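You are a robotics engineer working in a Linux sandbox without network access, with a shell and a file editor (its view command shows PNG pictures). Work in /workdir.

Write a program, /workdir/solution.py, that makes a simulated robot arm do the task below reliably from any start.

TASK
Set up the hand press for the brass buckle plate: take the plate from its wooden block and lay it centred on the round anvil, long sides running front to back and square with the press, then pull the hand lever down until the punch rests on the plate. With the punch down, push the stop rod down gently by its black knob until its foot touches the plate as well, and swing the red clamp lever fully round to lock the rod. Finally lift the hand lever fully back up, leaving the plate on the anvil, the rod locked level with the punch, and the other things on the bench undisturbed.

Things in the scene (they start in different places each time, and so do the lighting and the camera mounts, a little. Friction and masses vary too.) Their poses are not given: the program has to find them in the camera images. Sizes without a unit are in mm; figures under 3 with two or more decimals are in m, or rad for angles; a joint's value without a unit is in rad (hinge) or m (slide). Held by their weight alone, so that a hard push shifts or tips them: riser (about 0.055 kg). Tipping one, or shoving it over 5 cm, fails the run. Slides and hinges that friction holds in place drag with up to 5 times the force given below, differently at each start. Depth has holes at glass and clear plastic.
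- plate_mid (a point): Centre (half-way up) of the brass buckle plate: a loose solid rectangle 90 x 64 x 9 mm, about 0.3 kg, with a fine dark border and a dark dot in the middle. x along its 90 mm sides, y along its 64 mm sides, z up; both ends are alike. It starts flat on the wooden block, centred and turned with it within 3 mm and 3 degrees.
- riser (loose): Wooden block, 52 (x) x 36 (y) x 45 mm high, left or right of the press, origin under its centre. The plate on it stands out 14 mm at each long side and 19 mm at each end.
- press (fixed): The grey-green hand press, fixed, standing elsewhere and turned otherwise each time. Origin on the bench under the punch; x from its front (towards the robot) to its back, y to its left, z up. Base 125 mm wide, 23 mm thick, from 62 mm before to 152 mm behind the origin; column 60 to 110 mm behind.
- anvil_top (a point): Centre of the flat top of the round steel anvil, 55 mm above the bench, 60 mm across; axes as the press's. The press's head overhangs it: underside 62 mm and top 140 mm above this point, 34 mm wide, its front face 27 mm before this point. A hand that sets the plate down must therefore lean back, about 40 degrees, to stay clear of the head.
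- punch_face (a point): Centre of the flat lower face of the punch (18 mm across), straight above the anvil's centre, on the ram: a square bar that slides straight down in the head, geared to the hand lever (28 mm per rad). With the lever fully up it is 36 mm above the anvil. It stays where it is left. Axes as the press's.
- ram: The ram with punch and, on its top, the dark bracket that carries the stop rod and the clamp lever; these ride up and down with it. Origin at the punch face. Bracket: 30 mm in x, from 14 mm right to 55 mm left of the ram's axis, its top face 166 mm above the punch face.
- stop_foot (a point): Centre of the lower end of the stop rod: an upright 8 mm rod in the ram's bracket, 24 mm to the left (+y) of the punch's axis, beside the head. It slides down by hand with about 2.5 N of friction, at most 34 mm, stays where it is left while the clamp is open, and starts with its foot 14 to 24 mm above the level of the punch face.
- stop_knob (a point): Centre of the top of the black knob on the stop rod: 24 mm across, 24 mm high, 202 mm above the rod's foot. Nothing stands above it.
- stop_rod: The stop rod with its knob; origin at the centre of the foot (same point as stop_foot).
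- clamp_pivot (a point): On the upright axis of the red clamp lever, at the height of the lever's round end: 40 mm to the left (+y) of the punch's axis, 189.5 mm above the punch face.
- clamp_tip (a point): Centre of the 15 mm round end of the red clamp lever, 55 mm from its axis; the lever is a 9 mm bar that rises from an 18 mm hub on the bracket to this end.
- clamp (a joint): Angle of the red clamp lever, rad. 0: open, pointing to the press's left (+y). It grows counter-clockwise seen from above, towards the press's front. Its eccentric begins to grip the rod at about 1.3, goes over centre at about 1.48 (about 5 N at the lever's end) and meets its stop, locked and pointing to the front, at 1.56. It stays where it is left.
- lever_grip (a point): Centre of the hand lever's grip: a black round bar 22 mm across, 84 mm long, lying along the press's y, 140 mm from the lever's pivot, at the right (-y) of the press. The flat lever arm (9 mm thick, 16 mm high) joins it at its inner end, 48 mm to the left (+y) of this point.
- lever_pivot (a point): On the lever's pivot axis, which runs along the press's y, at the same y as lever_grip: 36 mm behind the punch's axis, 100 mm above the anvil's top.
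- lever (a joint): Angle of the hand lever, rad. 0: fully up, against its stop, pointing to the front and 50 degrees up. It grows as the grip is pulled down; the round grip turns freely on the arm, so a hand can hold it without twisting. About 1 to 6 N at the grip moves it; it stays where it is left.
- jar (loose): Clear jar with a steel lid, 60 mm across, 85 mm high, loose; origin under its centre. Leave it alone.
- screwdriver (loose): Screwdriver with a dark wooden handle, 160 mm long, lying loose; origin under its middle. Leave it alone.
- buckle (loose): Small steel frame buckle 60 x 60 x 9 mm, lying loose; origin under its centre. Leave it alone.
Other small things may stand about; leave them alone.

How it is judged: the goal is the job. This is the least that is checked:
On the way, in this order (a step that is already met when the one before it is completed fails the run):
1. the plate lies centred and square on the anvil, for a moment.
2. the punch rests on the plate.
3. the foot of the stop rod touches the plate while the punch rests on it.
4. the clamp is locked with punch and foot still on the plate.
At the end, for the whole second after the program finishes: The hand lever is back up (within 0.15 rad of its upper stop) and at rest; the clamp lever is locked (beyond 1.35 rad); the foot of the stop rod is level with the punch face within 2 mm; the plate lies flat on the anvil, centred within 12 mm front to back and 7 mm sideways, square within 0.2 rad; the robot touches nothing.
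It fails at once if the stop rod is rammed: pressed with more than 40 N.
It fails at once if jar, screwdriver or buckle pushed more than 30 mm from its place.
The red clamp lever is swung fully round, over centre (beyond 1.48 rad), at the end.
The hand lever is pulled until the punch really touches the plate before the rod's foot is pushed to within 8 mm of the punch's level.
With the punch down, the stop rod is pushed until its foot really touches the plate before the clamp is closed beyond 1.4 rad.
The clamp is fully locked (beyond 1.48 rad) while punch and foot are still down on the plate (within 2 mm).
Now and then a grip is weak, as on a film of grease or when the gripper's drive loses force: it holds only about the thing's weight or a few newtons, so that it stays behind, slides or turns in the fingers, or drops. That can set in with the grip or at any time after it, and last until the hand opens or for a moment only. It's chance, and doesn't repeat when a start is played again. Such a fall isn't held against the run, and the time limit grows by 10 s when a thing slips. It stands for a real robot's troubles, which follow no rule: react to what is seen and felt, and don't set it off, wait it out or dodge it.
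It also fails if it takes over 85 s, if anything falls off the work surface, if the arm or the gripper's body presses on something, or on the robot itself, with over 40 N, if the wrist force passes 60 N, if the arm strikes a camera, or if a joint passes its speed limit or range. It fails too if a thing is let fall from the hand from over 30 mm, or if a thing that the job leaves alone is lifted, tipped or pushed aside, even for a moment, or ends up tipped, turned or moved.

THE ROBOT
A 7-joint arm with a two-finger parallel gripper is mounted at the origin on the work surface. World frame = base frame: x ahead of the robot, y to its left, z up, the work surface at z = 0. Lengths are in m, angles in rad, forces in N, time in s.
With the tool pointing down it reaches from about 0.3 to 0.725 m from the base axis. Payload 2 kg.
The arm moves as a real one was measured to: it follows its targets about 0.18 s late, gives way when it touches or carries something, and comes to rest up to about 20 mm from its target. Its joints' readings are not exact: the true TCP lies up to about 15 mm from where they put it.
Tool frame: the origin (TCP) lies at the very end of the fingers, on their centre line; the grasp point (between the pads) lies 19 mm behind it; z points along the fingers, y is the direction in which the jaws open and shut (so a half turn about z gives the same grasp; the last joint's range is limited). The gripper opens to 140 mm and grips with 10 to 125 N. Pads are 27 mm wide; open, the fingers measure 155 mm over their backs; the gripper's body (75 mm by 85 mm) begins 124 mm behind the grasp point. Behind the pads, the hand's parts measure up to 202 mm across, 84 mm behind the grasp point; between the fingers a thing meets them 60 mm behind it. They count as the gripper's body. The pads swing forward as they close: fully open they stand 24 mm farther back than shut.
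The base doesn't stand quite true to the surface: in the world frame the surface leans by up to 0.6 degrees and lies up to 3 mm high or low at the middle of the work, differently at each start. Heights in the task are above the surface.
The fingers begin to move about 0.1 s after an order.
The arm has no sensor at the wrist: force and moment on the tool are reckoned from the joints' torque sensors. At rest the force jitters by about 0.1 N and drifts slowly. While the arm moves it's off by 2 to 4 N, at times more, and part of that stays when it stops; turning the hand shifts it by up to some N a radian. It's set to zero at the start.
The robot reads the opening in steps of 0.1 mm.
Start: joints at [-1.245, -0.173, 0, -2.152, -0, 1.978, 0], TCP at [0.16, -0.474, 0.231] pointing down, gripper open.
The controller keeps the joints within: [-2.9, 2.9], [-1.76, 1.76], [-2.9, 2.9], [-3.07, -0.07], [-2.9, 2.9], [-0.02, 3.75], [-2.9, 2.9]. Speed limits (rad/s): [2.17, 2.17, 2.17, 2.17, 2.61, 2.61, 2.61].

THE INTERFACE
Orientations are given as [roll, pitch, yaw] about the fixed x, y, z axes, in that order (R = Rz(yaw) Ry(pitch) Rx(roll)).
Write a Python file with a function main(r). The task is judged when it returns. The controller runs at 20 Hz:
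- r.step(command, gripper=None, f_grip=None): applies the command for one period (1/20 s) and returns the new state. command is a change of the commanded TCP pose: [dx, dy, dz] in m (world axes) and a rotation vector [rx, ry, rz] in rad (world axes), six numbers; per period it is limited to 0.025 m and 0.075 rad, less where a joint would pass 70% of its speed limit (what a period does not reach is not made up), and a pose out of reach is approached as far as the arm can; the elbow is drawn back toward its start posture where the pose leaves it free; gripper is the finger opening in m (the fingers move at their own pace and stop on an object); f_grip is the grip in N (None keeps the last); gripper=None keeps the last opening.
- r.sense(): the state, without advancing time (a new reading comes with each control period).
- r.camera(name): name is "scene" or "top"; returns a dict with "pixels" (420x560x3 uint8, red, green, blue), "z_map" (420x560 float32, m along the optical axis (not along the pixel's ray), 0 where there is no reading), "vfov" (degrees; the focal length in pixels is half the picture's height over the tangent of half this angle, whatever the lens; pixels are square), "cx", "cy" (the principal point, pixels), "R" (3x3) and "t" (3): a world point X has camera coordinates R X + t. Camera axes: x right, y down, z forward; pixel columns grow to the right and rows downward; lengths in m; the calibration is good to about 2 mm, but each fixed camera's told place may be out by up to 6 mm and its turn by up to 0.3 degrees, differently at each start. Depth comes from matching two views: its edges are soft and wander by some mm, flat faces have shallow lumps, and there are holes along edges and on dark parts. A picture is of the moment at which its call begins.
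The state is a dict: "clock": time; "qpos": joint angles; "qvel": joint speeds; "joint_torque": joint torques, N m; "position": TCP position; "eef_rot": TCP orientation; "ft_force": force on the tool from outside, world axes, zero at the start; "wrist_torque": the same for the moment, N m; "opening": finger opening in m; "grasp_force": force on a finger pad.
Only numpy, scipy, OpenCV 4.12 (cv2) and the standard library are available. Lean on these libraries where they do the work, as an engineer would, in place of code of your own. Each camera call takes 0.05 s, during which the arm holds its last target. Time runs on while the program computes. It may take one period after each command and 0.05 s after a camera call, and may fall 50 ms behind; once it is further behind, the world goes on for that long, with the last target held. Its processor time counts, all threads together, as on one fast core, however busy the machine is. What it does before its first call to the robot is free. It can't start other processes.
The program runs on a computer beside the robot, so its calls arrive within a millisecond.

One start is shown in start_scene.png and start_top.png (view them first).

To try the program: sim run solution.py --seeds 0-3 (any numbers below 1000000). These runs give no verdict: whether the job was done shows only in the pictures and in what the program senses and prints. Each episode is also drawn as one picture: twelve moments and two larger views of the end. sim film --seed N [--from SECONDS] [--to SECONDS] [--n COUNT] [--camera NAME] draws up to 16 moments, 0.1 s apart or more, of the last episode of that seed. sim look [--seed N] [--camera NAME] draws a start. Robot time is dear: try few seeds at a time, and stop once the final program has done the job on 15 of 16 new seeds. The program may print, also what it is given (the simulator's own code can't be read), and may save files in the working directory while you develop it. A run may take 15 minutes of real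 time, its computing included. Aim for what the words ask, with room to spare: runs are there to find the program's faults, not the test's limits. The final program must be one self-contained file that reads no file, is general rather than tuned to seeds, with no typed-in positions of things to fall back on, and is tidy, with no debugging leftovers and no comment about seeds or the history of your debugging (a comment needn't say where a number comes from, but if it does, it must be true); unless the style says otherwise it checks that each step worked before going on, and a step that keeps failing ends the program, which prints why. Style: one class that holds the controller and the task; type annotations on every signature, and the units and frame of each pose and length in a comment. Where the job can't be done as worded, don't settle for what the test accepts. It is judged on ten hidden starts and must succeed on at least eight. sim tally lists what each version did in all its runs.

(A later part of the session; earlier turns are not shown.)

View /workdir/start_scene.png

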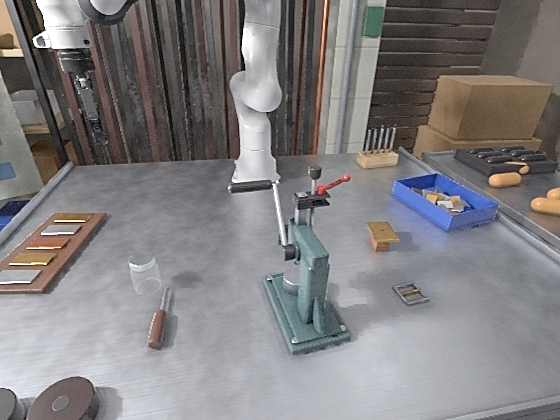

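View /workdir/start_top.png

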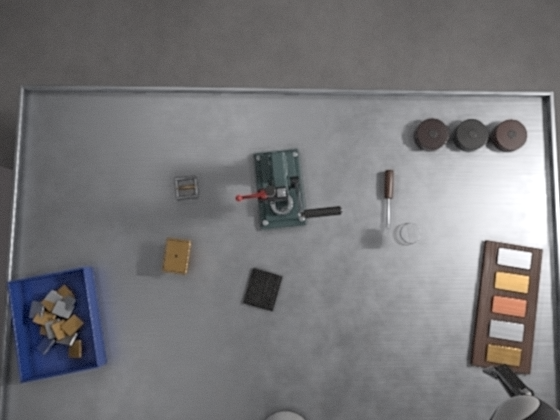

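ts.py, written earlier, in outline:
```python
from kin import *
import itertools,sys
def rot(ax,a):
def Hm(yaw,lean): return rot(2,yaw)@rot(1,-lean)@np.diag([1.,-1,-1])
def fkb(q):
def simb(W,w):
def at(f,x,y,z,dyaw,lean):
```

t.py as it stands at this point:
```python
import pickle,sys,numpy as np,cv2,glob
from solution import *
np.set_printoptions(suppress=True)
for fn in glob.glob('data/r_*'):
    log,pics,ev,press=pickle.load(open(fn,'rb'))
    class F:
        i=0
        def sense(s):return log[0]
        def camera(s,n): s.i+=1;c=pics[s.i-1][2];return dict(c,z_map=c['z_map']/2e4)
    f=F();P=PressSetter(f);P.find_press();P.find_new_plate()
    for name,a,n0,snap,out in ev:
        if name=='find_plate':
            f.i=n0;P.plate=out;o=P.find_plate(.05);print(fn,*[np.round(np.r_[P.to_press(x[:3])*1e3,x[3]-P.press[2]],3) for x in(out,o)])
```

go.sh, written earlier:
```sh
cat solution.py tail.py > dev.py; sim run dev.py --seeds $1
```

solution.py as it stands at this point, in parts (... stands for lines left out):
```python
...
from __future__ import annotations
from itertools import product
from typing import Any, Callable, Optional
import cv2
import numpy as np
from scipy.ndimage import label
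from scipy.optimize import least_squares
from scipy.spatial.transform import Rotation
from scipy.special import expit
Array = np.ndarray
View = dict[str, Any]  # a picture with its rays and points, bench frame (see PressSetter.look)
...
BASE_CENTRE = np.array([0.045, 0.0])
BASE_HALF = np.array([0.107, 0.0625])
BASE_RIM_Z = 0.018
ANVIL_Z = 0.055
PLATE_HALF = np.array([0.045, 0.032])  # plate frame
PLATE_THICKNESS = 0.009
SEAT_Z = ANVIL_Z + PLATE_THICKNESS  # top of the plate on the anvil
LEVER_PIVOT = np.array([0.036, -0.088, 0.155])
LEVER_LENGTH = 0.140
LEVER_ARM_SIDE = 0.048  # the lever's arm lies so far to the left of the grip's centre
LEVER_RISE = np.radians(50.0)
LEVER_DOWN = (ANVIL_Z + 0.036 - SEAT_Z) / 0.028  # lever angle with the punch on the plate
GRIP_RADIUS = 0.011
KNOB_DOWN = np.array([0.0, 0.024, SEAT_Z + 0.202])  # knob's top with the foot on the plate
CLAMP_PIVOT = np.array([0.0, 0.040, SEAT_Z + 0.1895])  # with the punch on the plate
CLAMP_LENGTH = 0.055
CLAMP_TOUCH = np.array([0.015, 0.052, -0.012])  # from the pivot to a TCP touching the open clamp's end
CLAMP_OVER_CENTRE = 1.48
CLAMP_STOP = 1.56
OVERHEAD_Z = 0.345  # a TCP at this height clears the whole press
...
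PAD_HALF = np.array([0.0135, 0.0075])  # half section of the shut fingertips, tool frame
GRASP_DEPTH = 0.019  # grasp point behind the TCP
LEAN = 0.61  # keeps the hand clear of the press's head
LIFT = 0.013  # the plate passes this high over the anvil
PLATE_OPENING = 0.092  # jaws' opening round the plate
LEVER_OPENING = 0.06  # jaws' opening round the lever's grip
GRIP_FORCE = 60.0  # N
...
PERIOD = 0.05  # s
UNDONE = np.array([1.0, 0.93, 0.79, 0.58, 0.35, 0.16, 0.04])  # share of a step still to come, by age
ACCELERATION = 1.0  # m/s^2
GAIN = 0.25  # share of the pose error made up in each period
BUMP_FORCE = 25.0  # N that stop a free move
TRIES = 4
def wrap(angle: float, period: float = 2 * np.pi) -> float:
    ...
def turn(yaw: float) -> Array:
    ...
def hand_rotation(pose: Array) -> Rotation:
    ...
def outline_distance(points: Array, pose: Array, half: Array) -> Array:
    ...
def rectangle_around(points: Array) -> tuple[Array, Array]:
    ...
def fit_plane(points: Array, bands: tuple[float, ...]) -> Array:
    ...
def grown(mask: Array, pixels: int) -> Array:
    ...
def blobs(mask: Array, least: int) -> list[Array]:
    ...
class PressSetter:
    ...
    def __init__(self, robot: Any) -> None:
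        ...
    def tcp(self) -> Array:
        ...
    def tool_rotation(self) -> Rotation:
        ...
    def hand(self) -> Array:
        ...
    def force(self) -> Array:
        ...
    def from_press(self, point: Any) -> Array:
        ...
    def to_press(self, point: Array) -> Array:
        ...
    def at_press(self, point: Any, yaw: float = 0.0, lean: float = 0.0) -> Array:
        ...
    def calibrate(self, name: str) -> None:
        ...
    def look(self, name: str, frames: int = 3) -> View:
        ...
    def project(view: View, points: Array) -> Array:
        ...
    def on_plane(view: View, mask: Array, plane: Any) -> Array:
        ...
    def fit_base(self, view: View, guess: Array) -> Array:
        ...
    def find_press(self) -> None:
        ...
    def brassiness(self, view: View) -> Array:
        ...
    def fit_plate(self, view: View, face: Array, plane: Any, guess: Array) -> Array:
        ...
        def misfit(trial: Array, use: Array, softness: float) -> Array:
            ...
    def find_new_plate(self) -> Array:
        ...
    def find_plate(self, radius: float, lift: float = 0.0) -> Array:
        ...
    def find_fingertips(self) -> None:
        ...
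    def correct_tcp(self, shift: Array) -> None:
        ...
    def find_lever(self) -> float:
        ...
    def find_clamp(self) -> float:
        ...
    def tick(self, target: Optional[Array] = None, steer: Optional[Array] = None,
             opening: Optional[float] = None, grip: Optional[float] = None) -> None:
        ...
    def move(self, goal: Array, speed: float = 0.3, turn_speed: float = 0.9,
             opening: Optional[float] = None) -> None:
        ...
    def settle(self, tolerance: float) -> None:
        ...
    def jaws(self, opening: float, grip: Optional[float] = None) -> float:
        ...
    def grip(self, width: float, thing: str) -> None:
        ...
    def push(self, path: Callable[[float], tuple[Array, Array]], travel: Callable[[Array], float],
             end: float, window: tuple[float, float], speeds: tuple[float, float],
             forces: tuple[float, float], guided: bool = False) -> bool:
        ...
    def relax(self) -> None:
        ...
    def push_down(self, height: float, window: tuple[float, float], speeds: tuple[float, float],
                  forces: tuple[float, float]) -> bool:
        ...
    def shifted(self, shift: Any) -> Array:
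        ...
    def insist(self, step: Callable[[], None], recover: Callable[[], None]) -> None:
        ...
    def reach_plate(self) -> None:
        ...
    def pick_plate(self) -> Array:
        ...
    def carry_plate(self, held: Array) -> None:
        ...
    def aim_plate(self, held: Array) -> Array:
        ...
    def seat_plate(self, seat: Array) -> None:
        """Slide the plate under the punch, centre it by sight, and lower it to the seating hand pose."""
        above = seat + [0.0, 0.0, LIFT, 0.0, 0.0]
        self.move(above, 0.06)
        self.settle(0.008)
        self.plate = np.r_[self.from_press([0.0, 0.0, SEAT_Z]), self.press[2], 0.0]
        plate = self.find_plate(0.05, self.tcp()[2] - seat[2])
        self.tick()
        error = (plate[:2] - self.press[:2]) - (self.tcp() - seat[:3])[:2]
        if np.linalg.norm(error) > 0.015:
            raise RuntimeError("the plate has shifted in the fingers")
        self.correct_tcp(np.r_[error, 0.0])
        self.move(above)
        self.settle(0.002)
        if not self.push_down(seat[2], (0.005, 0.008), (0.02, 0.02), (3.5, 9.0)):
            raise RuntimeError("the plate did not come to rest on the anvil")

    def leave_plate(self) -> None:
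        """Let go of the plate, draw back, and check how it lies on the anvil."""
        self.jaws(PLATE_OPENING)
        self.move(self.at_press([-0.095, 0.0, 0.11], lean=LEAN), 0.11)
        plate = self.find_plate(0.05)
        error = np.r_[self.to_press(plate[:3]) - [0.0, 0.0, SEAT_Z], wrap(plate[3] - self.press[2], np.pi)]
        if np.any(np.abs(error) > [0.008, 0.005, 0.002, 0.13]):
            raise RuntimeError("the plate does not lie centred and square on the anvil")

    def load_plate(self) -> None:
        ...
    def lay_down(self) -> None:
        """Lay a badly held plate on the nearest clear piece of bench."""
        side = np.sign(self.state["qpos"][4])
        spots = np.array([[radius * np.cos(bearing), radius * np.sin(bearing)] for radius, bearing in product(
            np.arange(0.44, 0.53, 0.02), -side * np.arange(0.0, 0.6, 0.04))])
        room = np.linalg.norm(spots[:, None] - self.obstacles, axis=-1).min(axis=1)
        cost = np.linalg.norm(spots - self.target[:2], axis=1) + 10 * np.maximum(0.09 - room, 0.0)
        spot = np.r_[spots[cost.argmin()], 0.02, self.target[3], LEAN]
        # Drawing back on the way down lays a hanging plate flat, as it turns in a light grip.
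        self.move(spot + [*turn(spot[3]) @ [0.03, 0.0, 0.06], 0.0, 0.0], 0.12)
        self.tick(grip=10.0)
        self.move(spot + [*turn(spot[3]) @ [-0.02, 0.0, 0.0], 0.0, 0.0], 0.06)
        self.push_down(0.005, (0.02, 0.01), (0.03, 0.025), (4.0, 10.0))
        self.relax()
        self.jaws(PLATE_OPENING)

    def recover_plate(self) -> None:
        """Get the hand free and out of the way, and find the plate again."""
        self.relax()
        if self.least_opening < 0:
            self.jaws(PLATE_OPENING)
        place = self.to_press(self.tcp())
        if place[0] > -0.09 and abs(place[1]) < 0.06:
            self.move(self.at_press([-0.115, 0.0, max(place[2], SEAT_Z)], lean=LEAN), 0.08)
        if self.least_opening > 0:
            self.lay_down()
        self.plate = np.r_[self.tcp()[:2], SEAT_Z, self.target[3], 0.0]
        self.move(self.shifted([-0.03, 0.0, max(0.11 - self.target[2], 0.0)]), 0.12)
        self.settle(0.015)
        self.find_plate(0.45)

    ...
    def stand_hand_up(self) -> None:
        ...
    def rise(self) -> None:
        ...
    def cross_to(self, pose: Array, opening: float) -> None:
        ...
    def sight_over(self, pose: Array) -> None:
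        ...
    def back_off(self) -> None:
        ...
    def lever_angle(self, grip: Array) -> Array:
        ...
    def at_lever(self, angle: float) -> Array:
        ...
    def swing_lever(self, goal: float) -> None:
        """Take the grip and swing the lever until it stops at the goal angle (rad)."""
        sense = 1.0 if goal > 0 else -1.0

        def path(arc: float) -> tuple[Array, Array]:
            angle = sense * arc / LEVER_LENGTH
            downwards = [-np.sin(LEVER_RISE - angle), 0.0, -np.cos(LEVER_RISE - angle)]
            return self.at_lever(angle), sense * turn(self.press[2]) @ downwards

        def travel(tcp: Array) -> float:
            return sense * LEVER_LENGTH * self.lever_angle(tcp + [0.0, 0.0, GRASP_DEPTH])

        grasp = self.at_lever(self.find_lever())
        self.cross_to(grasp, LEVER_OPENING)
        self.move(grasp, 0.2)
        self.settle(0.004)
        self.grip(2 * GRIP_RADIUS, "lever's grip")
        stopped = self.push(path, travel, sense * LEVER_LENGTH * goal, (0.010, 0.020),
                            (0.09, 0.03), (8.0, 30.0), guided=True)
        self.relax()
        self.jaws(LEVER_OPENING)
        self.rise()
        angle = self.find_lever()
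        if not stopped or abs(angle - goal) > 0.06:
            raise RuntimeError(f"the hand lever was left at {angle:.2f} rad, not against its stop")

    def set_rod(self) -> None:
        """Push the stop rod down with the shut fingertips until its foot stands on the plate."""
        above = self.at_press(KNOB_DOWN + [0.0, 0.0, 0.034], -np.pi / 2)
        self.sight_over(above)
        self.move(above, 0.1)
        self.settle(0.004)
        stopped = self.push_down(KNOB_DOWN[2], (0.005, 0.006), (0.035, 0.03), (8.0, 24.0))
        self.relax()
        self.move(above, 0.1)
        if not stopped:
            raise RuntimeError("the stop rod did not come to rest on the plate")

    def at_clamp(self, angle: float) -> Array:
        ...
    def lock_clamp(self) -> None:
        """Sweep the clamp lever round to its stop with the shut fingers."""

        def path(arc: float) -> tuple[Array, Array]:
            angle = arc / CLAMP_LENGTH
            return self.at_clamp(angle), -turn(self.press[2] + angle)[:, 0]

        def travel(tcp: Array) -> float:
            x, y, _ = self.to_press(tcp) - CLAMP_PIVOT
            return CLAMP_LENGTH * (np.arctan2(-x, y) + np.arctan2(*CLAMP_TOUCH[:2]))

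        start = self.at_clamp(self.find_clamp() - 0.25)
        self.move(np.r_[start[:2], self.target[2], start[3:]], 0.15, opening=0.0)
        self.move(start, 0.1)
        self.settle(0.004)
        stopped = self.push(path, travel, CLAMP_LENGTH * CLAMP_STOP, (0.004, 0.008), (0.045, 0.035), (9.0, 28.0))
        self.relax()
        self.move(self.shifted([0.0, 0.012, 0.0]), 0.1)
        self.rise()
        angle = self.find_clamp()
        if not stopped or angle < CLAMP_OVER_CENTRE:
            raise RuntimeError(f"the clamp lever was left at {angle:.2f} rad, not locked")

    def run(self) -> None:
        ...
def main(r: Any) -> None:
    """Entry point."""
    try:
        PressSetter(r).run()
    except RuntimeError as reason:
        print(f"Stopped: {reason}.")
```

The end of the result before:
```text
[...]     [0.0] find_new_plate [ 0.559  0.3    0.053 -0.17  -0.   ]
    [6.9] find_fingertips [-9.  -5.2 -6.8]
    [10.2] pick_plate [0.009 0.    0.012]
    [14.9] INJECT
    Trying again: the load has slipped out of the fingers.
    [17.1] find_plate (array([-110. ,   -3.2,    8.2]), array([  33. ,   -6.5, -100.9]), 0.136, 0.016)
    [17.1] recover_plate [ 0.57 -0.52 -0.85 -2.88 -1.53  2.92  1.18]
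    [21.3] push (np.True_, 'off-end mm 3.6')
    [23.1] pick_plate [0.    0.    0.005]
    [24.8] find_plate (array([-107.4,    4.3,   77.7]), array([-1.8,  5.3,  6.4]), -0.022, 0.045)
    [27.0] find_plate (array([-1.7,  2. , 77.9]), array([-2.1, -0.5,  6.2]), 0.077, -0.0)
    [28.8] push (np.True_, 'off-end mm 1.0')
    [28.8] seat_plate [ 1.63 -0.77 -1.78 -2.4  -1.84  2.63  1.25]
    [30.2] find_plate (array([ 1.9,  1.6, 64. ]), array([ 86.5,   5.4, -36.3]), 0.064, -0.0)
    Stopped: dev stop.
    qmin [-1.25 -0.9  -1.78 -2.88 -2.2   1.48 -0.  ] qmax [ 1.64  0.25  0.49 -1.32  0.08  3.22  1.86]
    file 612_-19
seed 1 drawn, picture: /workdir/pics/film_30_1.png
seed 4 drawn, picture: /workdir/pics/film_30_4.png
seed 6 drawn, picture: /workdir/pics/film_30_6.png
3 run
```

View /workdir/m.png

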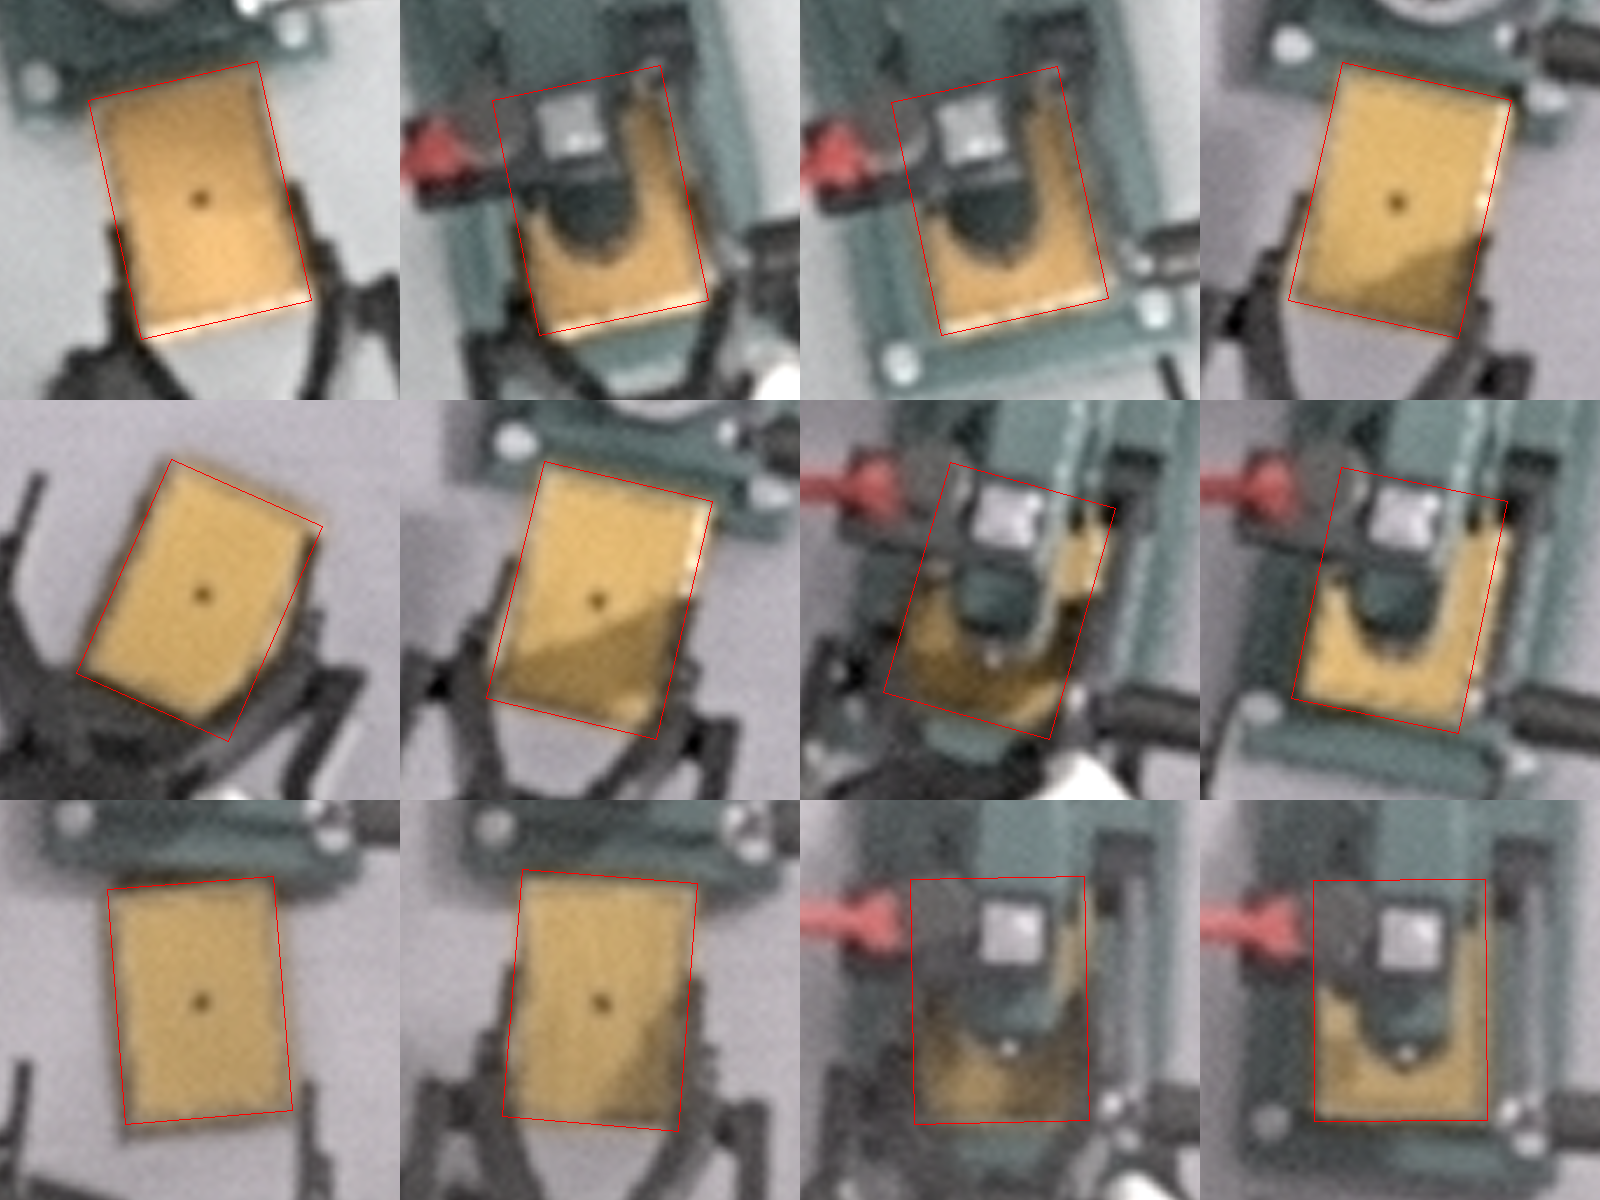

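```bash
cd /workdir; cat > t.py <<'E'
from ts import *
import ts
def run(q,x0,W,w):
    mgall=np.full(len(q),9.)
    for x1,T in W:
        n=int(T*20)
        for i in range(1,n+1):
            u=i/n;u=u*u*(3-2*u);x=x0+(x1-x0)*u;R=Hm(x[:,3],x[:,4]);qq=q
            for it in range(3):
                pp,RR,J=fkb(q);dR=R@RR.transpose(0,2,1);e=np.c_[x[:,:3]-pp,.5*(dR[:,2,1]-dR[:,1,2]),.5*(dR[:,0,2]-dR[:,2,0]),.5*(dR[:,1,0]-dR[:,0,1])]
                Ji=J.transpose(0,2,1)@np.linalg.inv(J@J.transpose(0,2,1)+1e-4*np.eye(6));dq=(Ji@e[...,None])[...,0]
                if it==0: dq+=((np.eye(7)-Ji@J)@(w*(Q0-q))[...,None])[...,0]
                q=np.clip(q+dq,LO,HI)
            q=qq+(q-qq)/np.maximum(1,(abs(q-qq)/VM/.035).max(1))[:,None]
            mgall=np.minimum(mgall,np.minimum(q-LO,HI-q).min(1))
        x0=x1
    return q,mgall,np.linalg.norm(e,axis=1)
x0=at(pr,-.095,0,.11,0,.61)
for qs in([-2.0,-.3,2.0,-2.7,-.3,3.4,.5],[2,-.3,-2,-2.7,.3,3.4,-.5],[0,0,0,-2.8,0,3.5,0],[-1.2,-.7,1.5,-2.7,1.7,2.8,-1],[1.2,-.7,-1.5,-2.7,-1.7,2.8,1]):
    q=np.tile(np.array(qs,float),(N,1));p,R,_=fkb(q);xs=np.c_[p,np.arctan2(R[:,1,0],R[:,0,0]),np.arccos(-R[:,2,2])]
    q,_,_=run(q,xs,[(x0,2)],w);print(q[:18:3].round(2))
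    for name,a,l in(('same',.55*np.sign(q[:,4]),.5),('opp',-.55*np.sign(q[:,4]),.5),('zero',0*q[:,4],.5),('radial',np.arctan2(x0[:,1],x0[:,0])-pr[:,2],.3),('zero.2',0*q[:,4],.2),('fb',.3*q[:,4],.3),('-fb',-.3*q[:,4],.3)):
        q2,mg,e=run(q,x0,[(at(pr,-.14,0,.25,a,l),1.5),(at(pr,-.13,-.05,.345,0,0),1.2),(at(pr,-.054,-.088,.345,-1.57,0),2)],w)
        print('  ',name,'fail',np.mean((e>.02)|(abs(q2[:,4])>1)).round(2),'limit',np.mean(mg<.01).round(2))
E
OMP_NUM_THREADS=1 python3 t.py
```

```text
[[-0.54 -0.36  0.47 -2.98 -0.52  3.27  0.71]
 [-1.   -0.23  0.69 -2.75 -1.58  3.57  1.19]
 [-2.39  0.52  1.84 -2.83 -1.16  3.08  0.3 ]
 [-0.33 -0.12  0.08 -2.71 -1.29  3.3   1.09]
 [-2.31 -0.17  1.78 -2.48 -1.73  3.69  1.22]
 [-1.28 -0.08  1.03 -2.56 -1.74  3.46  1.41]]
   same fail 0.33 limit 0.33
   opp fail 0.33 limit 0.33
   zero fail 0.33 limit 0.33
   radial fail 0.33 limit 0.33
   zero.2 fail 0.33 limit 0.33
   fb fail 0.33 limit 0.33
   -fb fail 0.33 limit 0.33
[[ 1.14 -0.22 -0.76 -2.74  1.6   3.61 -1.16]
 [ 0.57 -0.34 -0.38 -2.95  0.72  3.29 -0.8 ]
 [ 0.55 -0.42 -0.81 -2.94  0.2   3.19 -0.72]
 [ 0.33 -0.12 -0.08 -2.71  1.29  3.3  -1.09]
 [ 0.84 -0.31 -1.03 -2.81  0.21  3.21 -0.67]
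 [ 0.79 -0.21 -0.63 -2.82  0.6   3.29 -0.69]]
   same fail 0.39 limit 0.39
   opp fail 0.39 limit 0.39
   zero fail 0.39 limit 0.39
   radial fail 0.39 limit 0.39
   zero.2 fail 0.39 limit 0.39
   fb fail 0.39 limit 0.39
   -fb fail 0.39 limit 0.39
[[-0.41 -0.33  0.67 -2.95  0.71  3.27 -0.22]
 [ 0.34 -0.31 -0.52 -2.97 -0.61  3.29  0.21]
 [-0.14 -0.05 -0.43 -2.59 -1.89  3.57  1.22]
 [ 0.   -0.17 -0.   -2.87 -0.    3.31  0.  ]
 [-0.2   0.05 -0.3  -2.45 -1.91  3.56  1.35]
 [ 0.62 -0.17 -0.79 -2.79 -0.79  3.28  0.43]]
   same fail 0.56 limit 0.56
   opp fail 0.56 limit 0.56
   zero fail 0.56 limit 0.56
   radial fail 0.56 limit 0.56
   zero.2 fail 0.56 limit 0.56
   fb fail 0.56 limit 0.56
   -fb fail 0.56 limit 0.56
[[-0.89 -0.57  1.24 -2.81  1.57  2.96 -0.86]
 [-0.79 -0.56  1.04 -2.82  1.67  2.73 -1.42]
 [-1.   -0.46  0.9  -2.78  1.56  2.64 -1.65]
 [-1.13 -0.54  1.34 -2.68  1.67  2.81 -1.23]
 [-1.18 -0.35  1.11 -2.65  1.55  2.72 -1.61]
 [-1.06 -0.48  1.27 -2.66  1.66  2.76 -1.41]]
   same fail 0.0 limit 0.0
   opp fail 0.0 limit 0.0
   zero fail 0.0 limit 0.0
   radial fail 0.0 limit 0.0
   zero.2 fail 0.0 limit 0.0
   fb fail 0.0 limit 0.0
   -fb fail 0.0 limit 0.0
[[ 0.81 -0.54 -1.   -2.82 -1.65  2.72  1.48]
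 [ 0.95 -0.6  -1.24 -2.81 -1.62  2.91  0.96]
 [ 0.81 -0.62 -1.37 -2.8  -1.32  2.99  0.41]
 [ 1.13 -0.54 -1.34 -2.68 -1.67  2.81  1.23]
 [ 1.06 -0.6  -1.51 -2.66 -1.39  2.96  0.55]
 [ 1.24 -0.6  -1.43 -2.66 -1.63  2.85  1.  ]]
   same fail 0.0 limit 0.0
   opp fail 0.0 limit 0.0
   zero fail 0.0 limit 0.0
   radial fail 0.0 limit 0.0
   zero.2 fail 0.0 limit 0.0
   fb fail 0.0 limit 0.0
   -fb fail 0.0 limit 0.0
```

```bash
cd /workdir; python3 - <<'E'
s=open('t.py').read()
s=s[:s.index("    for name,a,l")]+'''    for thr,k,lim,dl in((9,0,0,0),(3.2,.05,.04,0),(3.2,.05,.04,.01),(3.15,.08,.04,.012),(3.25,.03,.03,.008)):
        q2=q.copy();x=x0.copy();act=q[:,5]>thr;hist=[q2]*4;cnt=np.zeros(N)
        for i in range(60):
            qd=hist[-4];x1=x.copy();act&=qd[:,5]>3.0
            x1[:,3]+=act*np.clip(k*qd[:,4],-lim,lim);x1[:,4]-=act*dl*(abs(qd[:,4])<.5);cnt+=act
            q2,_,_=run(q2,x,[(x1,.051)],w);x=x1;hist.append(q2)
        a=np.where(q[:,5]>thr,x[:,3]-pr[:,2],.55*np.sign(q2[:,4]));x1=at(pr,-.14,0,.25,a,.5);x1[:,4]=np.minimum(.5,x[:,4])
        q2,mg,e=run(q2,x,[(x1,1.5),(at(pr,-.13,-.05,.345,0,0),1.2),(at(pr,-.054,-.088,.345,-1.57,0),2)],w)
        print('  ',thr,k,dl,'fail',np.mean((e>.02)|(abs(q2[:,4])>1)).round(2),'maxyaw',abs(a).max().round(2),'n',cnt.mean(),cnt.max())
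'''
s=s.replace(";print(q[:18:3].round(2))",";print(qs)").replace("for qs in(","for qs in([.22,-.17,0.01,-2.71,1.29,3.13,-1.28],")
open('t.py','w').write(s)
E
OMP_NUM_THREADS=1 python3 t.py
```

```text
[0.22, -0.17, 0.01, -2.71, 1.29, 3.13, -1.28]
   9 0 0 fail 0.0 maxyaw 0.55 n 0.0 0.0
   3.2 0.05 0 fail 0.0 maxyaw 0.87 n 8.666666666666666 31.0
   3.2 0.05 0.01 fail 0.0 maxyaw 0.87 n 8.444444444444445 29.0
   3.15 0.08 0.012 fail 0.0 maxyaw 1.0 n 11.222222222222221 25.0
   3.25 0.03 0.008 fail 0.0 maxyaw 0.65 n 9.666666666666666 35.0
[-2.0, -0.3, 2.0, -2.7, -0.3, 3.4, 0.5]
   9 0 0 fail 0.33 maxyaw 0.55 n 0.0 0.0
   3.2 0.05 0 fail 0.33 maxyaw 2.4 n 26.944444444444443 60.0
   3.2 0.05 0.01 fail 0.33 maxyaw 2.4 n 24.833333333333332 60.0
   3.15 0.08 0.012 fail 0.33 maxyaw 2.4 n 26.22222222222222 60.0
   3.25 0.03 0.008 fail 0.33 maxyaw 1.8 n 26.22222222222222 60.0
[2, -0.3, -2, -2.7, 0.3, 3.4, -0.5]
   9 0 0 fail 0.39 maxyaw 0.55 n 0.0 0.0
   3.2 0.05 0 fail 0.28 maxyaw 2.4 n 32.888888888888886 60.0
   3.2 0.05 0.01 fail 0.28 maxyaw 2.4 n 28.444444444444443 60.0
   3.15 0.08 0.012 fail 0.28 maxyaw 2.4 n 28.555555555555557 60.0
   3.25 0.03 0.008 fail 0.28 maxyaw 1.8 n 30.0 60.0
[0, 0, 0, -2.8, 0, 3.5, 0]
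   9 0 0 fail 0.56 maxyaw 0.55 n 0.0 0.0
   3.2 0.05 0 fail 0.0 maxyaw 0.92 n 31.11111111111111 60.0
   3.2 0.05 0.01 fail 0.0 maxyaw 0.92 n 21.72222222222222 26.0
   3.15 0.08 0.012 fail 0.0 maxyaw 0.92 n 20.72222222222222 23.0
   3.25 0.03 0.008 fail 0.33 maxyaw 1.8 n 39.166666666666664 60.0
[-1.2, -0.7, 1.5, -2.7, 1.7, 2.8, -1]
   9 0 0 fail 0.0 maxyaw 0.55 n 0.0 0.0
   3.2 0.05 0 fail 0.0 maxyaw 0.55 n 0.0 0.0
   3.2 0.05 0.01 fail 0.0 maxyaw 0.55 n 0.0 0.0
   3.15 0.08 0.012 fail 0.0 maxyaw 0.55 n 0.0 0.0
   3.25 0.03 0.008 fail 0.0 maxyaw 0.55 n 0.0 0.0
[1.2, -0.7, -1.5, -2.7, -1.7, 2.8, 1]
   9 0 0 fail 0.0 maxyaw 0.55 n 0.0 0.0
   3.2 0.05 0 fail 0.0 maxyaw 0.55 n 0.0 0.0
   3.2 0.05 0.01 fail 0.0 maxyaw 0.55 n 0.0 0.0
   3.15 0.08 0.012 fail 0.0 maxyaw 0.55 n 0.0 0.0
   3.25 0.03 0.008 fail 0.0 maxyaw 0.55 n 0.0 0.0
```

```bash
cd /workdir; python3 - <<'E'
s=open('solution.py').read()
def rep(a,b):
    global s
    assert s.count(a)==1,(s.count(a),a); s=s.replace(a,b)
rep('''        self.move(above)
        self.settle(0.002)
''','''        # The yaw seen of so little of the plate is no better than the earlier one: take their mean.
        above[3] -= wrap(plate[3] - self.press[2], np.pi) / 2
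        self.move(above)
        self.settle(0.0025)
''')
rep('''            raise RuntimeError("the plate does not lie centred and square on the anvil")
''','''            raise RuntimeError("the plate does not lie centred and square on the anvil")
        print(f"Plate on the anvil, off by {1e3 * error[0]:.1f} mm, {1e3 * error[1]:.1f} mm and {error[3]:.2f} rad.")
''')
rep('''not against its stop")
''','''not against its stop")
        print(f"Hand lever stopped at {angle:.2f} rad.")
''')
rep('''        self.relax()
        self.move(above, 0.1)
''','''        self.relax()
        gap = self.tcp()[2] - KNOB_DOWN[2]
        self.move(above, 0.1)
''')
rep('''did not come to rest on the plate")
''','''did not come to rest on the plate")
        print(f"Stop rod stopped {1e3 * gap:.1f} mm from its expected height.")
''')
rep('''not locked")
''','''not locked")
        print(f"Clamp locked at {angle:.2f} rad.")
''')
rep('''        PressSetter(r).run()
''','''        PressSetter(r).run()
        print("The press is set up.")
''')
open('solution.py','w').write(s)
E
cat > faults.py <<'E'
FAULTS=[((635,6),(lambda P,p:P.least_opening>.04 and abs(p[1])<.02 and p[0]>-.06,.075,6)),
((605,-25),(lambda P,p:P.least_opening>.04 and p[1]>-.2,.0639,9)),]
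E
bash go.sh 2,4 faults.py; sed -n 1,330p solution.py
```

```text
seed 2: ran (59.6 s)
  peaks (forces smoothed over 0.04 s; joint_speed as a share of its limit): {'wrist_N': 14.44, 'joint_speed': 0.62}
  printed:
    [0.0] find_press [ 0.605 -0.025 -0.173]
    [0.0] find_new_plate [ 0.497 -0.302  0.054 -0.288 -0.   ]
    [4.6] find_fingertips [-0.2  4.4 -8.1]
    [7.5] pick_plate [0.009 0.    0.012]
    [8.8] INJECT
    Trying again: the load has slipped out of the fingers.
    [10.9] find_plate (array([-168.4, -124.2,    8.9]), array([ -15.4,  -23.9, -108.3]), 0.299, 0.005)
    [10.9] recover_plate [-0.33 -0.52  0.39 -2.99  1.46  3.08 -1.22]
    [14.8] push (np.True_, 'off-end mm 2.7')
    [16.6] pick_plate [0.    0.    0.005]
    [19.8] find_plate (array([-101.6,   -6.6,   80.3]), array([ 3.3, -5.4,  6.8]), -0.01, 0.076)
    [21.9] find_plate (array([-0.8, -1.2, 77.4]), array([ 6.8, -0.7,  6.7]), -0.012, -0.0)
    [23.5] push (np.True_, 'off-end mm 1.6')
    [23.5] seat_plate [-1.6  -0.82  1.76 -2.46  1.89  2.68 -1.13]
    [24.9] find_plate (array([ 2.5,  0.4, 64. ]), array([ 85.7,  -5.5, -35.3]), 0.022, -0.0)
    Plate on the anvil, off by 2.5 mm, 0.4 mm and 0.02 rad.
    [29.8] find_fingertips [ 1.5  5.4 -5.7]
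    [29.8] find_lever -0.005
    [34.6] push (np.True_, 'off-end mm -2.0')
    [36.4] find_lever 0.964
    Hand lever stopped at 0.96 rad.
    [36.4] swing_lever [-0.26 -0.23  0.04 -1.94  0.01  1.73  1.53]
    [38.3] find_fingertips [ 0.5  5.2 -6.5]
    [41.0] push (np.True_, 'off-end mm -0.7')
    Stop rod stopped 0.8 mm from its expected height.
    [41.7] set_rod [-0.05  0.13  0.04 -1.63  0.    1.78  1.73]
    [41.7] find_clamp 0.098
    [47.0] push (np.True_, 'off-end mm -0.6')
    [48.5] find_clamp 1.537
    Clamp locked at 1.54 rad.
    [48.5] lock_clamp [ 0.05 -0.    0.01 -1.7   0.    1.7   0.26]
    [48.5] find_lever 0.966
    [56.0] push (np.True_, 'off-end mm 1.0')
    [57.5] find_lever -0.005
    Hand lever stopped at -0.00 rad.
    [57.5] swing_lever [-0.19 -0.06 -0.02 -1.74  0.01  1.7   1.54]
    The press is set up.
    qmin [-1.6  -0.85 -0.26 -3.04 -0.01  1.6  -2.53] qmax [ 0.06  0.29  1.76 -1.41  2.13  3.18  1.98]
    file 605_-25
seed 4: ran (69.95 s)
  peaks (forces smoothed over 0.04 s; joint_speed as a share of its limit): {'wrist_N': 13.92, 'joint_speed': 0.73}
  printed:
    [0.0] find_press [ 0.635  0.006 -0.187]
    [0.0] find_new_plate [ 0.538 -0.3    0.054 -0.196 -0.   ]
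    [4.8] find_fingertips [-7.2  6.6 -7.9]
    [7.8] pick_plate [0.009 0.    0.012]
    [13.3] find_plate (array([-99.4,  -7. ,  78.3]), array([13.5, -5.6, 11.6]), -0.017, 0.039)
    [14.7] INJECT
    [15.2] seat_plate !! the load has slipped out of the fingers
    Trying again: the load has slipped out of the fingers.
    [18.6] find_plate (array([-163.2,    6.2,    8.4]), array([ -17.7,    5.3, -101.2]), -0.272, -0.02)
    [18.6] recover_plate [-0.85 -0.68  1.3  -2.79  1.42  2.88 -0.61]
    [23.2] push (np.True_, 'off-end mm 3.9')
    [25.0] pick_plate [0.    0.    0.005]
    [27.1] find_plate (array([-105.2,   -1.7,   74.5]), array([-2. , -2.1,  0.8]), 0.006, 0.066)
    [29.4] find_plate (array([ 2.9,  4. , 78.9]), array([-1.9,  2. ,  0.3]), -0.093, -0.0)
    [32.7] push (np.True_, 'off-end mm 2.8')
    [32.7] seat_plate [-2.47 -0.26  2.44 -2.5  -0.42  3.32  0.6 ]
    [34.1] find_plate (array([ 0.2,  1.5, 64. ]), array([ 60.2,  -1.9, -29.9]), 0.021, -0.0)
    Plate on the anvil, off by 0.2 mm, 1.5 mm and 0.02 rad.
    [39.0] find_fingertips [-5.9  9.3 -8.6]
    [39.0] find_lever -0.009
    [44.1] push (np.True_, 'off-end mm -0.8')
    [45.9] find_lever 0.967
    Hand lever stopped at 0.97 rad.
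    [45.9] swing_lever [-0.15 -0.11  0.02 -1.79 -0.    1.69  1.62]
    [48.0] find_fingertips [-3.8 10.4 -8.8]
    [51.2] push (np.True_, 'off-end mm 0.7')
    Stop rod stopped -0.6 mm from its expected height.
    [51.9] set_rod [ 0.01  0.28  0.03 -1.42 -0.01  1.71  1.79]
    [51.9] find_clamp 0.15
    [57.5] push (np.True_, 'off-end mm -1.2')
    [59.0] find_clamp 1.586
    Clamp locked at 1.59 rad.
    [59.0] lock_clamp [ 0.08  0.16  0.04 -1.47 -0.01  1.62  0.34]
    [59.0] find_lever 0.959
    [66.4] push (np.True_, 'off-end mm 4.8')
    [67.9] find_lever -0.009
    Hand lever stopped at -0.01 rad.
    [67.9] swing_lever [-0.12  0.07 -0.02 -1.59 -0.    1.66  1.62]
    The press is set up.
    qmin [-2.48 -0.96 -0.16 -2.9  -0.47  1.49 -1.84] qmax [ 0.11  0.47  2.44 -1.12  1.93  3.42  1.98]
    file 635_6
seed 2 drawn, picture: /workdir/pics/film_32_2.png
seed 4 drawn, picture: /workdir/pics/film_32_4.png
2 run
"""Set up the hand press: plate on the anvil, punch down, stop rod set and locked, lever up.

Units are m, rad, N and s throughout. Frames:
  world  the robot's base frame, in which it reports its TCP and takes its commands;
  bench  the top camera's idea of the world, levelled so that the bench is z = 0;
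  press  origin on the bench under the punch, x to the press's back, y to its left, z up;
  plate  origin at the centre of the plate's top face, x along its long sides, away from the robot;
  tool   origin at the TCP, z along the fingers, y along the jaws' travel.
A hand pose is [x, y, z, yaw, lean] in the bench frame: the TCP, the heading of the tool's x axis,
and the angle by which the hand leans back from pointing straight down.
A plate pose is [x, y, z, yaw, dip] in the bench frame: dip is how far its far end points down.
"""
from __future__ import annotations

from itertools import product
from typing import Any, Callable, Optional

import cv2
import numpy as np
from scipy.ndimage import label
from scipy.optimize import least_squares
from scipy.spatial.transform import Rotation
from scipy.special import expit

Array = np.ndarray
View = dict[str, Any]  # a picture with its rays and points, bench frame (see PressSetter.look)

# The press, m and rad, press frame.
BASE_CENTRE = np.array([0.045, 0.0])
BASE_HALF = np.array([0.107, 0.0625])
BASE_RIM_Z = 0.018
ANVIL_Z = 0.055
PLATE_HALF = np.array([0.045, 0.032])  # plate frame
PLATE_THICKNESS = 0.009
SEAT_Z = ANVIL_Z + PLATE_THICKNESS  # top of the plate on the anvil
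LEVER_PIVOT = np.array([0.036, -0.088, 0.155])
LEVER_LENGTH = 0.140
LEVER_ARM_SIDE = 0.048  # the lever's arm lies so far to the left of the grip's centre
LEVER_RISE = np.radians(50.0)
LEVER_DOWN = (ANVIL_Z + 0.036 - SEAT_Z) / 0.028  # lever angle with the punch on the plate
GRIP_RADIUS = 0.011
KNOB_DOWN = np.array([0.0, 0.024, SEAT_Z + 0.202])  # knob's top with the foot on the plate
CLAMP_PIVOT = np.array([0.0, 0.040, SEAT_Z + 0.1895])  # with the punch on the plate
CLAMP_LENGTH = 0.055
CLAMP_TOUCH = np.array([0.015, 0.052, -0.012])  # from the pivot to a TCP touching the open clamp's end
CLAMP_OVER_CENTRE = 1.48
CLAMP_STOP = 1.56
OVERHEAD_Z = 0.345  # a TCP at this height clears the whole press

# The hand, m and rad.
PAD_HALF = np.array([0.0135, 0.0075])  # half section of the shut fingertips, tool frame
GRASP_DEPTH = 0.019  # grasp point behind the TCP
LEAN = 0.61  # keeps the hand clear of the press's head
LIFT = 0.013  # the plate passes this high over the anvil
PLATE_OPENING = 0.092  # jaws' opening round the plate
LEVER_OPENING = 0.06  # jaws' opening round the lever's grip
GRIP_FORCE = 60.0  # N

# The controller.
PERIOD = 0.05  # s
UNDONE = np.array([1.0, 0.93, 0.79, 0.58, 0.35, 0.16, 0.04])  # share of a step still to come, by age
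ACCELERATION = 1.0  # m/s^2
GAIN = 0.25  # share of the pose error made up in each period
BUMP_FORCE = 25.0  # N that stop a free move
TRIES = 4


def wrap(angle: float, period: float = 2 * np.pi) -> float:
    """The angle (rad) folded into half a period either side of zero."""
    return (angle + period / 2) % period - period / 2


def turn(yaw: float) -> Array:
    """Rotation matrix for a yaw (rad) about z."""
    return Rotation.from_euler("z", yaw).as_matrix()


def hand_rotation(pose: Array) -> Rotation:
    """Tool-to-bench rotation of a hand pose."""
    return Rotation.from_euler("xyz", [np.pi, -pose[4], pose[3]])


def outline_distance(points: Array, pose: Array, half: Array) -> Array:
    """Signed distance (m) of points [x, y] from a rectangle at pose [x, y, yaw], same frame."""
    local = (points - pose[:2]) @ turn(pose[2])[:2, :2]
    return (np.abs(local) - half).max(axis=-1)


def rectangle_around(points: Array) -> tuple[Array, Array]:
    """Pose [x, y, yaw] and half sizes, long side first, of the least rectangle round points (m)."""
    centre, size, degrees = cv2.minAreaRect((points[:, :2] * 1e3).astype(np.float32))
    yaw = wrap(np.radians(degrees + 90 * (size[1] > size[0])), np.pi)
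    return np.array([centre[0] / 1e3, centre[1] / 1e3, yaw]), np.sort(size)[::-1] / 2e3


def fit_plane(points: Array, bands: tuple[float, ...]) -> Array:
    """[a, b, c] of z = a x + b y + c, refitted to the points within each band (m) in turn."""
    design = np.c_[points[:, :2], np.ones(len(points))]
    plane = np.linalg.lstsq(design, points[:, 2], rcond=None)[0]
    for band in bands:
        near = np.abs(design @ plane - points[:, 2]) < band
        plane = np.linalg.lstsq(design[near], points[near, 2], rcond=None)[0]
    return plane


def grown(mask: Array, pixels: int) -> Array:
    """The mask, dilated."""
    return cv2.dilate(mask.astype(np.uint8), np.ones((2 * pixels + 1,) * 2, np.uint8)) > 0


def blobs(mask: Array, least: int) -> list[Array]:
    """The mask's connected parts of at least so many pixels, largest first."""
    _, labels, stats, _ = cv2.connectedComponentsWithStats(mask.astype(np.uint8))
    order = 1 + np.argsort(-stats[1:, cv2.CC_STAT_AREA])
    return [labels == i for i in order if stats[i, cv2.CC_STAT_AREA] >= least]


class PressSetter:
    """Perception, arm controller and task. A step that does not work raises RuntimeError."""

    def __init__(self, robot: Any) -> None:
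        self.robot = robot
        self.state: dict[str, Any] = robot.sense()
        self.cameras: dict[str, View] = {}
        self.bench_rotation = Rotation.identity()  # bench to world
        self.bench_origin = np.zeros(3)  # m, world frame
        self.tcp_offset = np.zeros(3)  # m, bench frame: TCP as seen less TCP as read
        self.press = np.zeros(3)  # [x, y, yaw], m and rad, bench frame
        self.target = self.hand()  # hand pose being asked for
        self.sent = np.zeros((len(UNDONE), 6))  # latest commands first, m and rad, bench frame
        self.least_opening = -1.0  # m; jaws that shut further than this have lost their load
        self.plate: Optional[Array] = None  # plate pose when last seen or felt
        self.brass_hue = 0.4  # least (green - blue) / (red - blue) of brass; wood has less
        self.obstacles = np.zeros((0, 2))  # [x, y] of all that stands on the bench, m, bench frame

    # ---------------------------------------------------------------- frames

    def tcp(self) -> Array:
        """The TCP, m, bench frame."""
        read = self.bench_rotation.inv().apply(self.state["position"] - self.bench_origin)
        return read + self.tcp_offset

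    def tool_rotation(self) -> Rotation:
        """Tool-to-bench rotation."""
        return self.bench_rotation.inv() * Rotation.from_euler("xyz", self.state["eef_rot"])

    def hand(self) -> Array:
        """The present hand pose."""
        _, pitch, yaw = self.tool_rotation().as_euler("xyz")
        return np.r_[self.tcp(), yaw, -pitch]

    def force(self) -> Array:
        """Outside force on the tool, N, bench frame."""
        return self.bench_rotation.inv().apply(self.state["ft_force"])

    def from_press(self, point: Any) -> Array:
        """Points (m) from the press frame to the bench frame."""
        return np.asarray(point) @ turn(self.press[2]).T + [*self.press[:2], 0.0]

    def to_press(self, point: Array) -> Array:
        """Points (m) from the bench frame to the press frame."""
        return (point - [*self.press[:2], 0.0]) @ turn(self.press[2])

    def at_press(self, point: Any, yaw: float = 0.0, lean: float = 0.0) -> Array:
        """Hand pose for a TCP (m) and yaw (rad) given in the press frame."""
        return np.r_[self.from_press(point), self.press[2] + yaw, lean]

    # ------------------------------------------------------------ perception

    def calibrate(self, name: str) -> None:
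        """Level a camera's pose, and balance its colours, on the bench's surface."""
        shot = self.robot.camera(name)
        rows, columns = shot["z_map"].shape
        focal = rows / 2 / np.tan(np.radians(shot["vfov"]) / 2)
        v, u = np.mgrid[:rows, :columns]
        rays = np.dstack([(u - shot["cx"]) / focal, (v - shot["cy"]) / focal, np.ones(u.shape)])
        eye = -shot["R"].T @ shot["t"]
        points = eye + (rays * shot["z_map"][..., None])[::2, ::2] @ shot["R"]
        x, y, z = np.moveaxis(points, -1, 0)
        surface = (np.abs(z) < 0.025) & (x > 0.3) & (x < 0.85) & (np.abs(y) < 0.45)
        if surface.sum() < 1000:
            raise RuntimeError(f"the {name} camera does not see the bench")
        a, b, c = fit_plane(points[surface], (0.008, 0.005, 0.004))
        tilt, origin = Rotation.from_rotvec([b, -a, 0.0]), np.array([0.0, 0.0, c])
        rotation = shot["R"] @ tilt.as_matrix()  # bench to camera
        grey = np.median(shot["pixels"][::2, ::2][surface], axis=0)
        self.cameras[name] = {
            "rotation": rotation, "eye": tilt.inv().apply(eye - origin), "rays": rays @ rotation,
            "focal": focal, "centre": np.array([shot["cx"], shot["cy"]]),
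            "balance": (grey.mean() / grey).astype(np.float32)}
        if name == "top":
            self.bench_rotation, self.bench_origin = tilt, origin

    def look(self, name: str, frames: int = 3) -> View:
        """The mean of some pictures: colour shares, depth (m) and points (m, bench frame).

        Depth and points are NaN where there is no reading.
        """
        shots = [self.robot.camera(name) for _ in range(frames)]
        camera = self.cameras[name]
        depths = np.array([shot["z_map"] for shot in shots])
        count = (depths > 0).sum(axis=0)
        depth = np.where(2 * count > frames, depths.sum(axis=0) / np.maximum(count, 1), np.nan)
        colour = sum(shot["pixels"].astype(np.float32) for shot in shots) / frames
        colour *= camera["balance"]
        return {**camera, "depth": depth,
                "shares": colour / (colour @ np.ones(3, np.float32) + 15)[..., None],
                "points": camera["eye"] + camera["rays"] * depth[..., None]}

    @staticmethod
    def project(view: View, points: Array) -> Array:
        """Pixels [column, row] of points (m, bench frame)."""
        local = (points - view["eye"]) @ view["rotation"].T
        return local[..., :2] / local[..., 2:] * view["focal"] + view["centre"]

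    @staticmethod
    def on_plane(view: View, mask: Array, plane: Any) -> Array:
        """Where the mask's rays meet the plane z = a x + b y + c, m, bench frame."""
        normal = np.array([-plane[0], -plane[1], 1.0])
        rays = view["rays"][mask]
        return view["eye"] + rays * ((plane[2] - view["eye"] @ normal) / (rays @ normal))[:, None]

    def fit_base(self, view: View, guess: Array) -> Array:
        """Pose [x, y, yaw] (bench frame) of the centre of the press's base, from its rim's step."""
        height = view["points"][..., 2]
        points = view["points"][(height < 0.03) & ~grown(height > 0.035, 3)]
        points = points[np.abs(outline_distance(points[:, :2], guess, BASE_HALF)) < 0.022]
        for softness in (0.004, 0.0018):
            fit = least_squares(
                lambda pose: points[:, 2] - BASE_RIM_Z * expit(
                    -outline_distance(points[:, :2], pose, BASE_HALF) / softness),
                guess, loss="soft_l1", f_scale=0.002, x_scale=[1.0, 1.0, 10.0])
            guess = fit.x
        if len(points) < 500 or np.median(np.abs(fit.fun)) > 0.004:
            raise RuntimeError("the green thing in view does not fit the press's base")
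        return guess

    def find_press(self) -> None:
        """Locate the press from the top, and shift the scene camera to agree on its place."""
        for name in ("top", "scene"):
            self.calibrate(name)
        top = self.look("top")
        red, green, blue = np.moveaxis(top["shares"], -1, 0)
        paint = (green - red > 0.025) & (blue < 1.15 * green) & ~(top["points"][..., 2] < -0.02)
        parts = blobs(grown(paint, 2), 1000)
        if not parts:
            raise RuntimeError("the press is not in view")
        guess, _ = rectangle_around(self.on_plane(top, parts[0] & paint, (0, 0, BASE_RIM_Z)))
        base = self.fit_base(top, guess)
        self.press = np.r_[base[:2] - turn(base[2])[:2, :2] @ BASE_CENTRE, base[2]]
        self.cameras["scene"]["eye"][:2] += (base - self.fit_base(self.look("scene"), base))[:2]
        height = cv2.medianBlur(np.nan_to_num(top["points"][..., 2], nan=1.0).astype(np.float32), 5)
        self.obstacles = self.on_plane(top, height > 0.004, (0.0, 0.0, 0.0))[::4, :2]
        self.target = self.hand()

    def brassiness(self, view: View) -> Array:
        """How yellow each pixel is; about zero for grey things."""
        red, green, blue = np.moveaxis(view["shares"], -1, 0)
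        return np.where(green - blue > self.brass_hue * (red - blue), red - blue, 0.0)

    def fit_plate(self, view: View, face: Array, plane: Any, guess: Array) -> Array:
        """Plate pose from the visible part (pixel mask) of its top face, which lies in the plane.

        The guess is [x, y, yaw], bench frame. Pixels of things in front of the plate are ignored,
        except along its outline, where only the raised lever's arm is allowed for.
        """
        brass = self.brassiness(view)
        lever = LEVER_PIVOT + [0.0, LEVER_ARM_SIDE, 0.0] + np.outer(
            [0.0, LEVER_LENGTH], [-np.cos(LEVER_RISE), 0.0, np.sin(LEVER_RISE)])
        ends = np.rint(16 * self.project(view, self.from_press(lever))).astype(int).tolist()
        near = grown(face, 5) & (cv2.line(np.zeros(face.shape, np.uint8), *ends, 1, 5, shift=4) == 0)
        points = self.on_plane(view, near, plane)
        share = np.clip(brass[near] / np.median(brass[face]), 0.0, 1.0)
        hidden = grown(view["points"][..., 2] > points[:, 2].max() + 0.012, 2)[near]
        fit = np.r_[guess, 0.0]  # the last is how far the colour bleeds beyond the outline, m

        def misfit(trial: Array, use: Array, softness: float) -> Array:
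            outside = outline_distance(points[use, :2], trial, PLATE_HALF) - trial[3]
            return np.r_[expit(-outside / softness) - share[use], trial[3] / 0.002]

        for softness in (0.004, 0.002, 0.002):
            rim = grown(face, 2)[near] & (outline_distance(points[:, :2], fit, PLATE_HALF) > -0.002)
            inner = outline_distance(points[:, :2], fit, PLATE_HALF) < -0.002
            use = (face[near] & ~(hidden & inner & (share < 0.9))) | rim | ~hidden
            fit = least_squares(misfit, fit, args=(use, softness), loss="soft_l1", f_scale=0.3,
                                x_scale=[1.0, 1.0, 20.0, 1.0]).x
        x, y, yaw, _ = fit
        dip = -np.arctan(plane[0] * np.cos(yaw) + plane[1] * np.sin(yaw))
        self.plate = np.array([x, y, np.dot(plane, [x, y, 1.0]), yaw, dip])
        return self.plate

    def find_new_plate(self) -> Array:
        """Plate pose of the one brass thing of the plate's size within reach; learns its hue."""
        view = self.look("top")
        found = []
        for face in blobs(self.brassiness(view) > 0.09, 350):
            heights = view["points"][face & ~grown(~face, 2) & np.isfinite(view["depth"]), 2]
            if len(heights) < 100:
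                continue
            plane = (0.0, 0.0, np.median(heights))
            guess, half = rectangle_around(self.on_plane(view, face, plane))
            misfit = np.abs(half - PLATE_HALF).max()
            if misfit < 0.008 and np.hypot(*guess[:2]) < 0.75:
                found.append((misfit, face, plane, guess))
        if not found:
            raise RuntimeError("the plate is not in view")
        _, face, plane, guess = min(found, key=lambda item: item[0])
        red, green, blue = np.median(view["shares"][face], axis=0)
        self.brass_hue = (green - blue) / (red - blue) - 0.13
        return self.fit_plate(view, face, plane, guess)

    def find_plate(self, radius: float, lift: float = 0.0) -> Array:
        """Plate pose of the plate, held or lying, within a radius (m) of where it was last.

        Under the press's head the depth is of no use: there the plate is taken to be level, and
        lifted so far (m) above the anvil.
        """
        view, last = self.look("top"), self.plate
        faces = blobs(self.brassiness(view) > 0.09, 130)
        ranges = [np.linalg.norm(self.on_plane(view, face, (0.0, 0.0, last[2])).mean(axis=0) - last[:3])
                  for face in faces]
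        if min(ranges, default=np.inf) > radius:
            raise RuntimeError("the plate is not where it should be")
        face = faces[int(np.argmin(ranges))]
        plane = (0.0, 0.0, SEAT_Z + lift)
        seen = self.to_press(self.on_plane(view, face, plane))
        if -0.068 < seen[:, 0].min() < -0.02 and abs(seen[:, 1].mean()) < 0.03:
            return self.fit_plate(view, face, plane, self.press)
        height = view["points"][..., 2]
        clear = face & ~grown(~face, 2) & (height < last[2] + 0.03)
```

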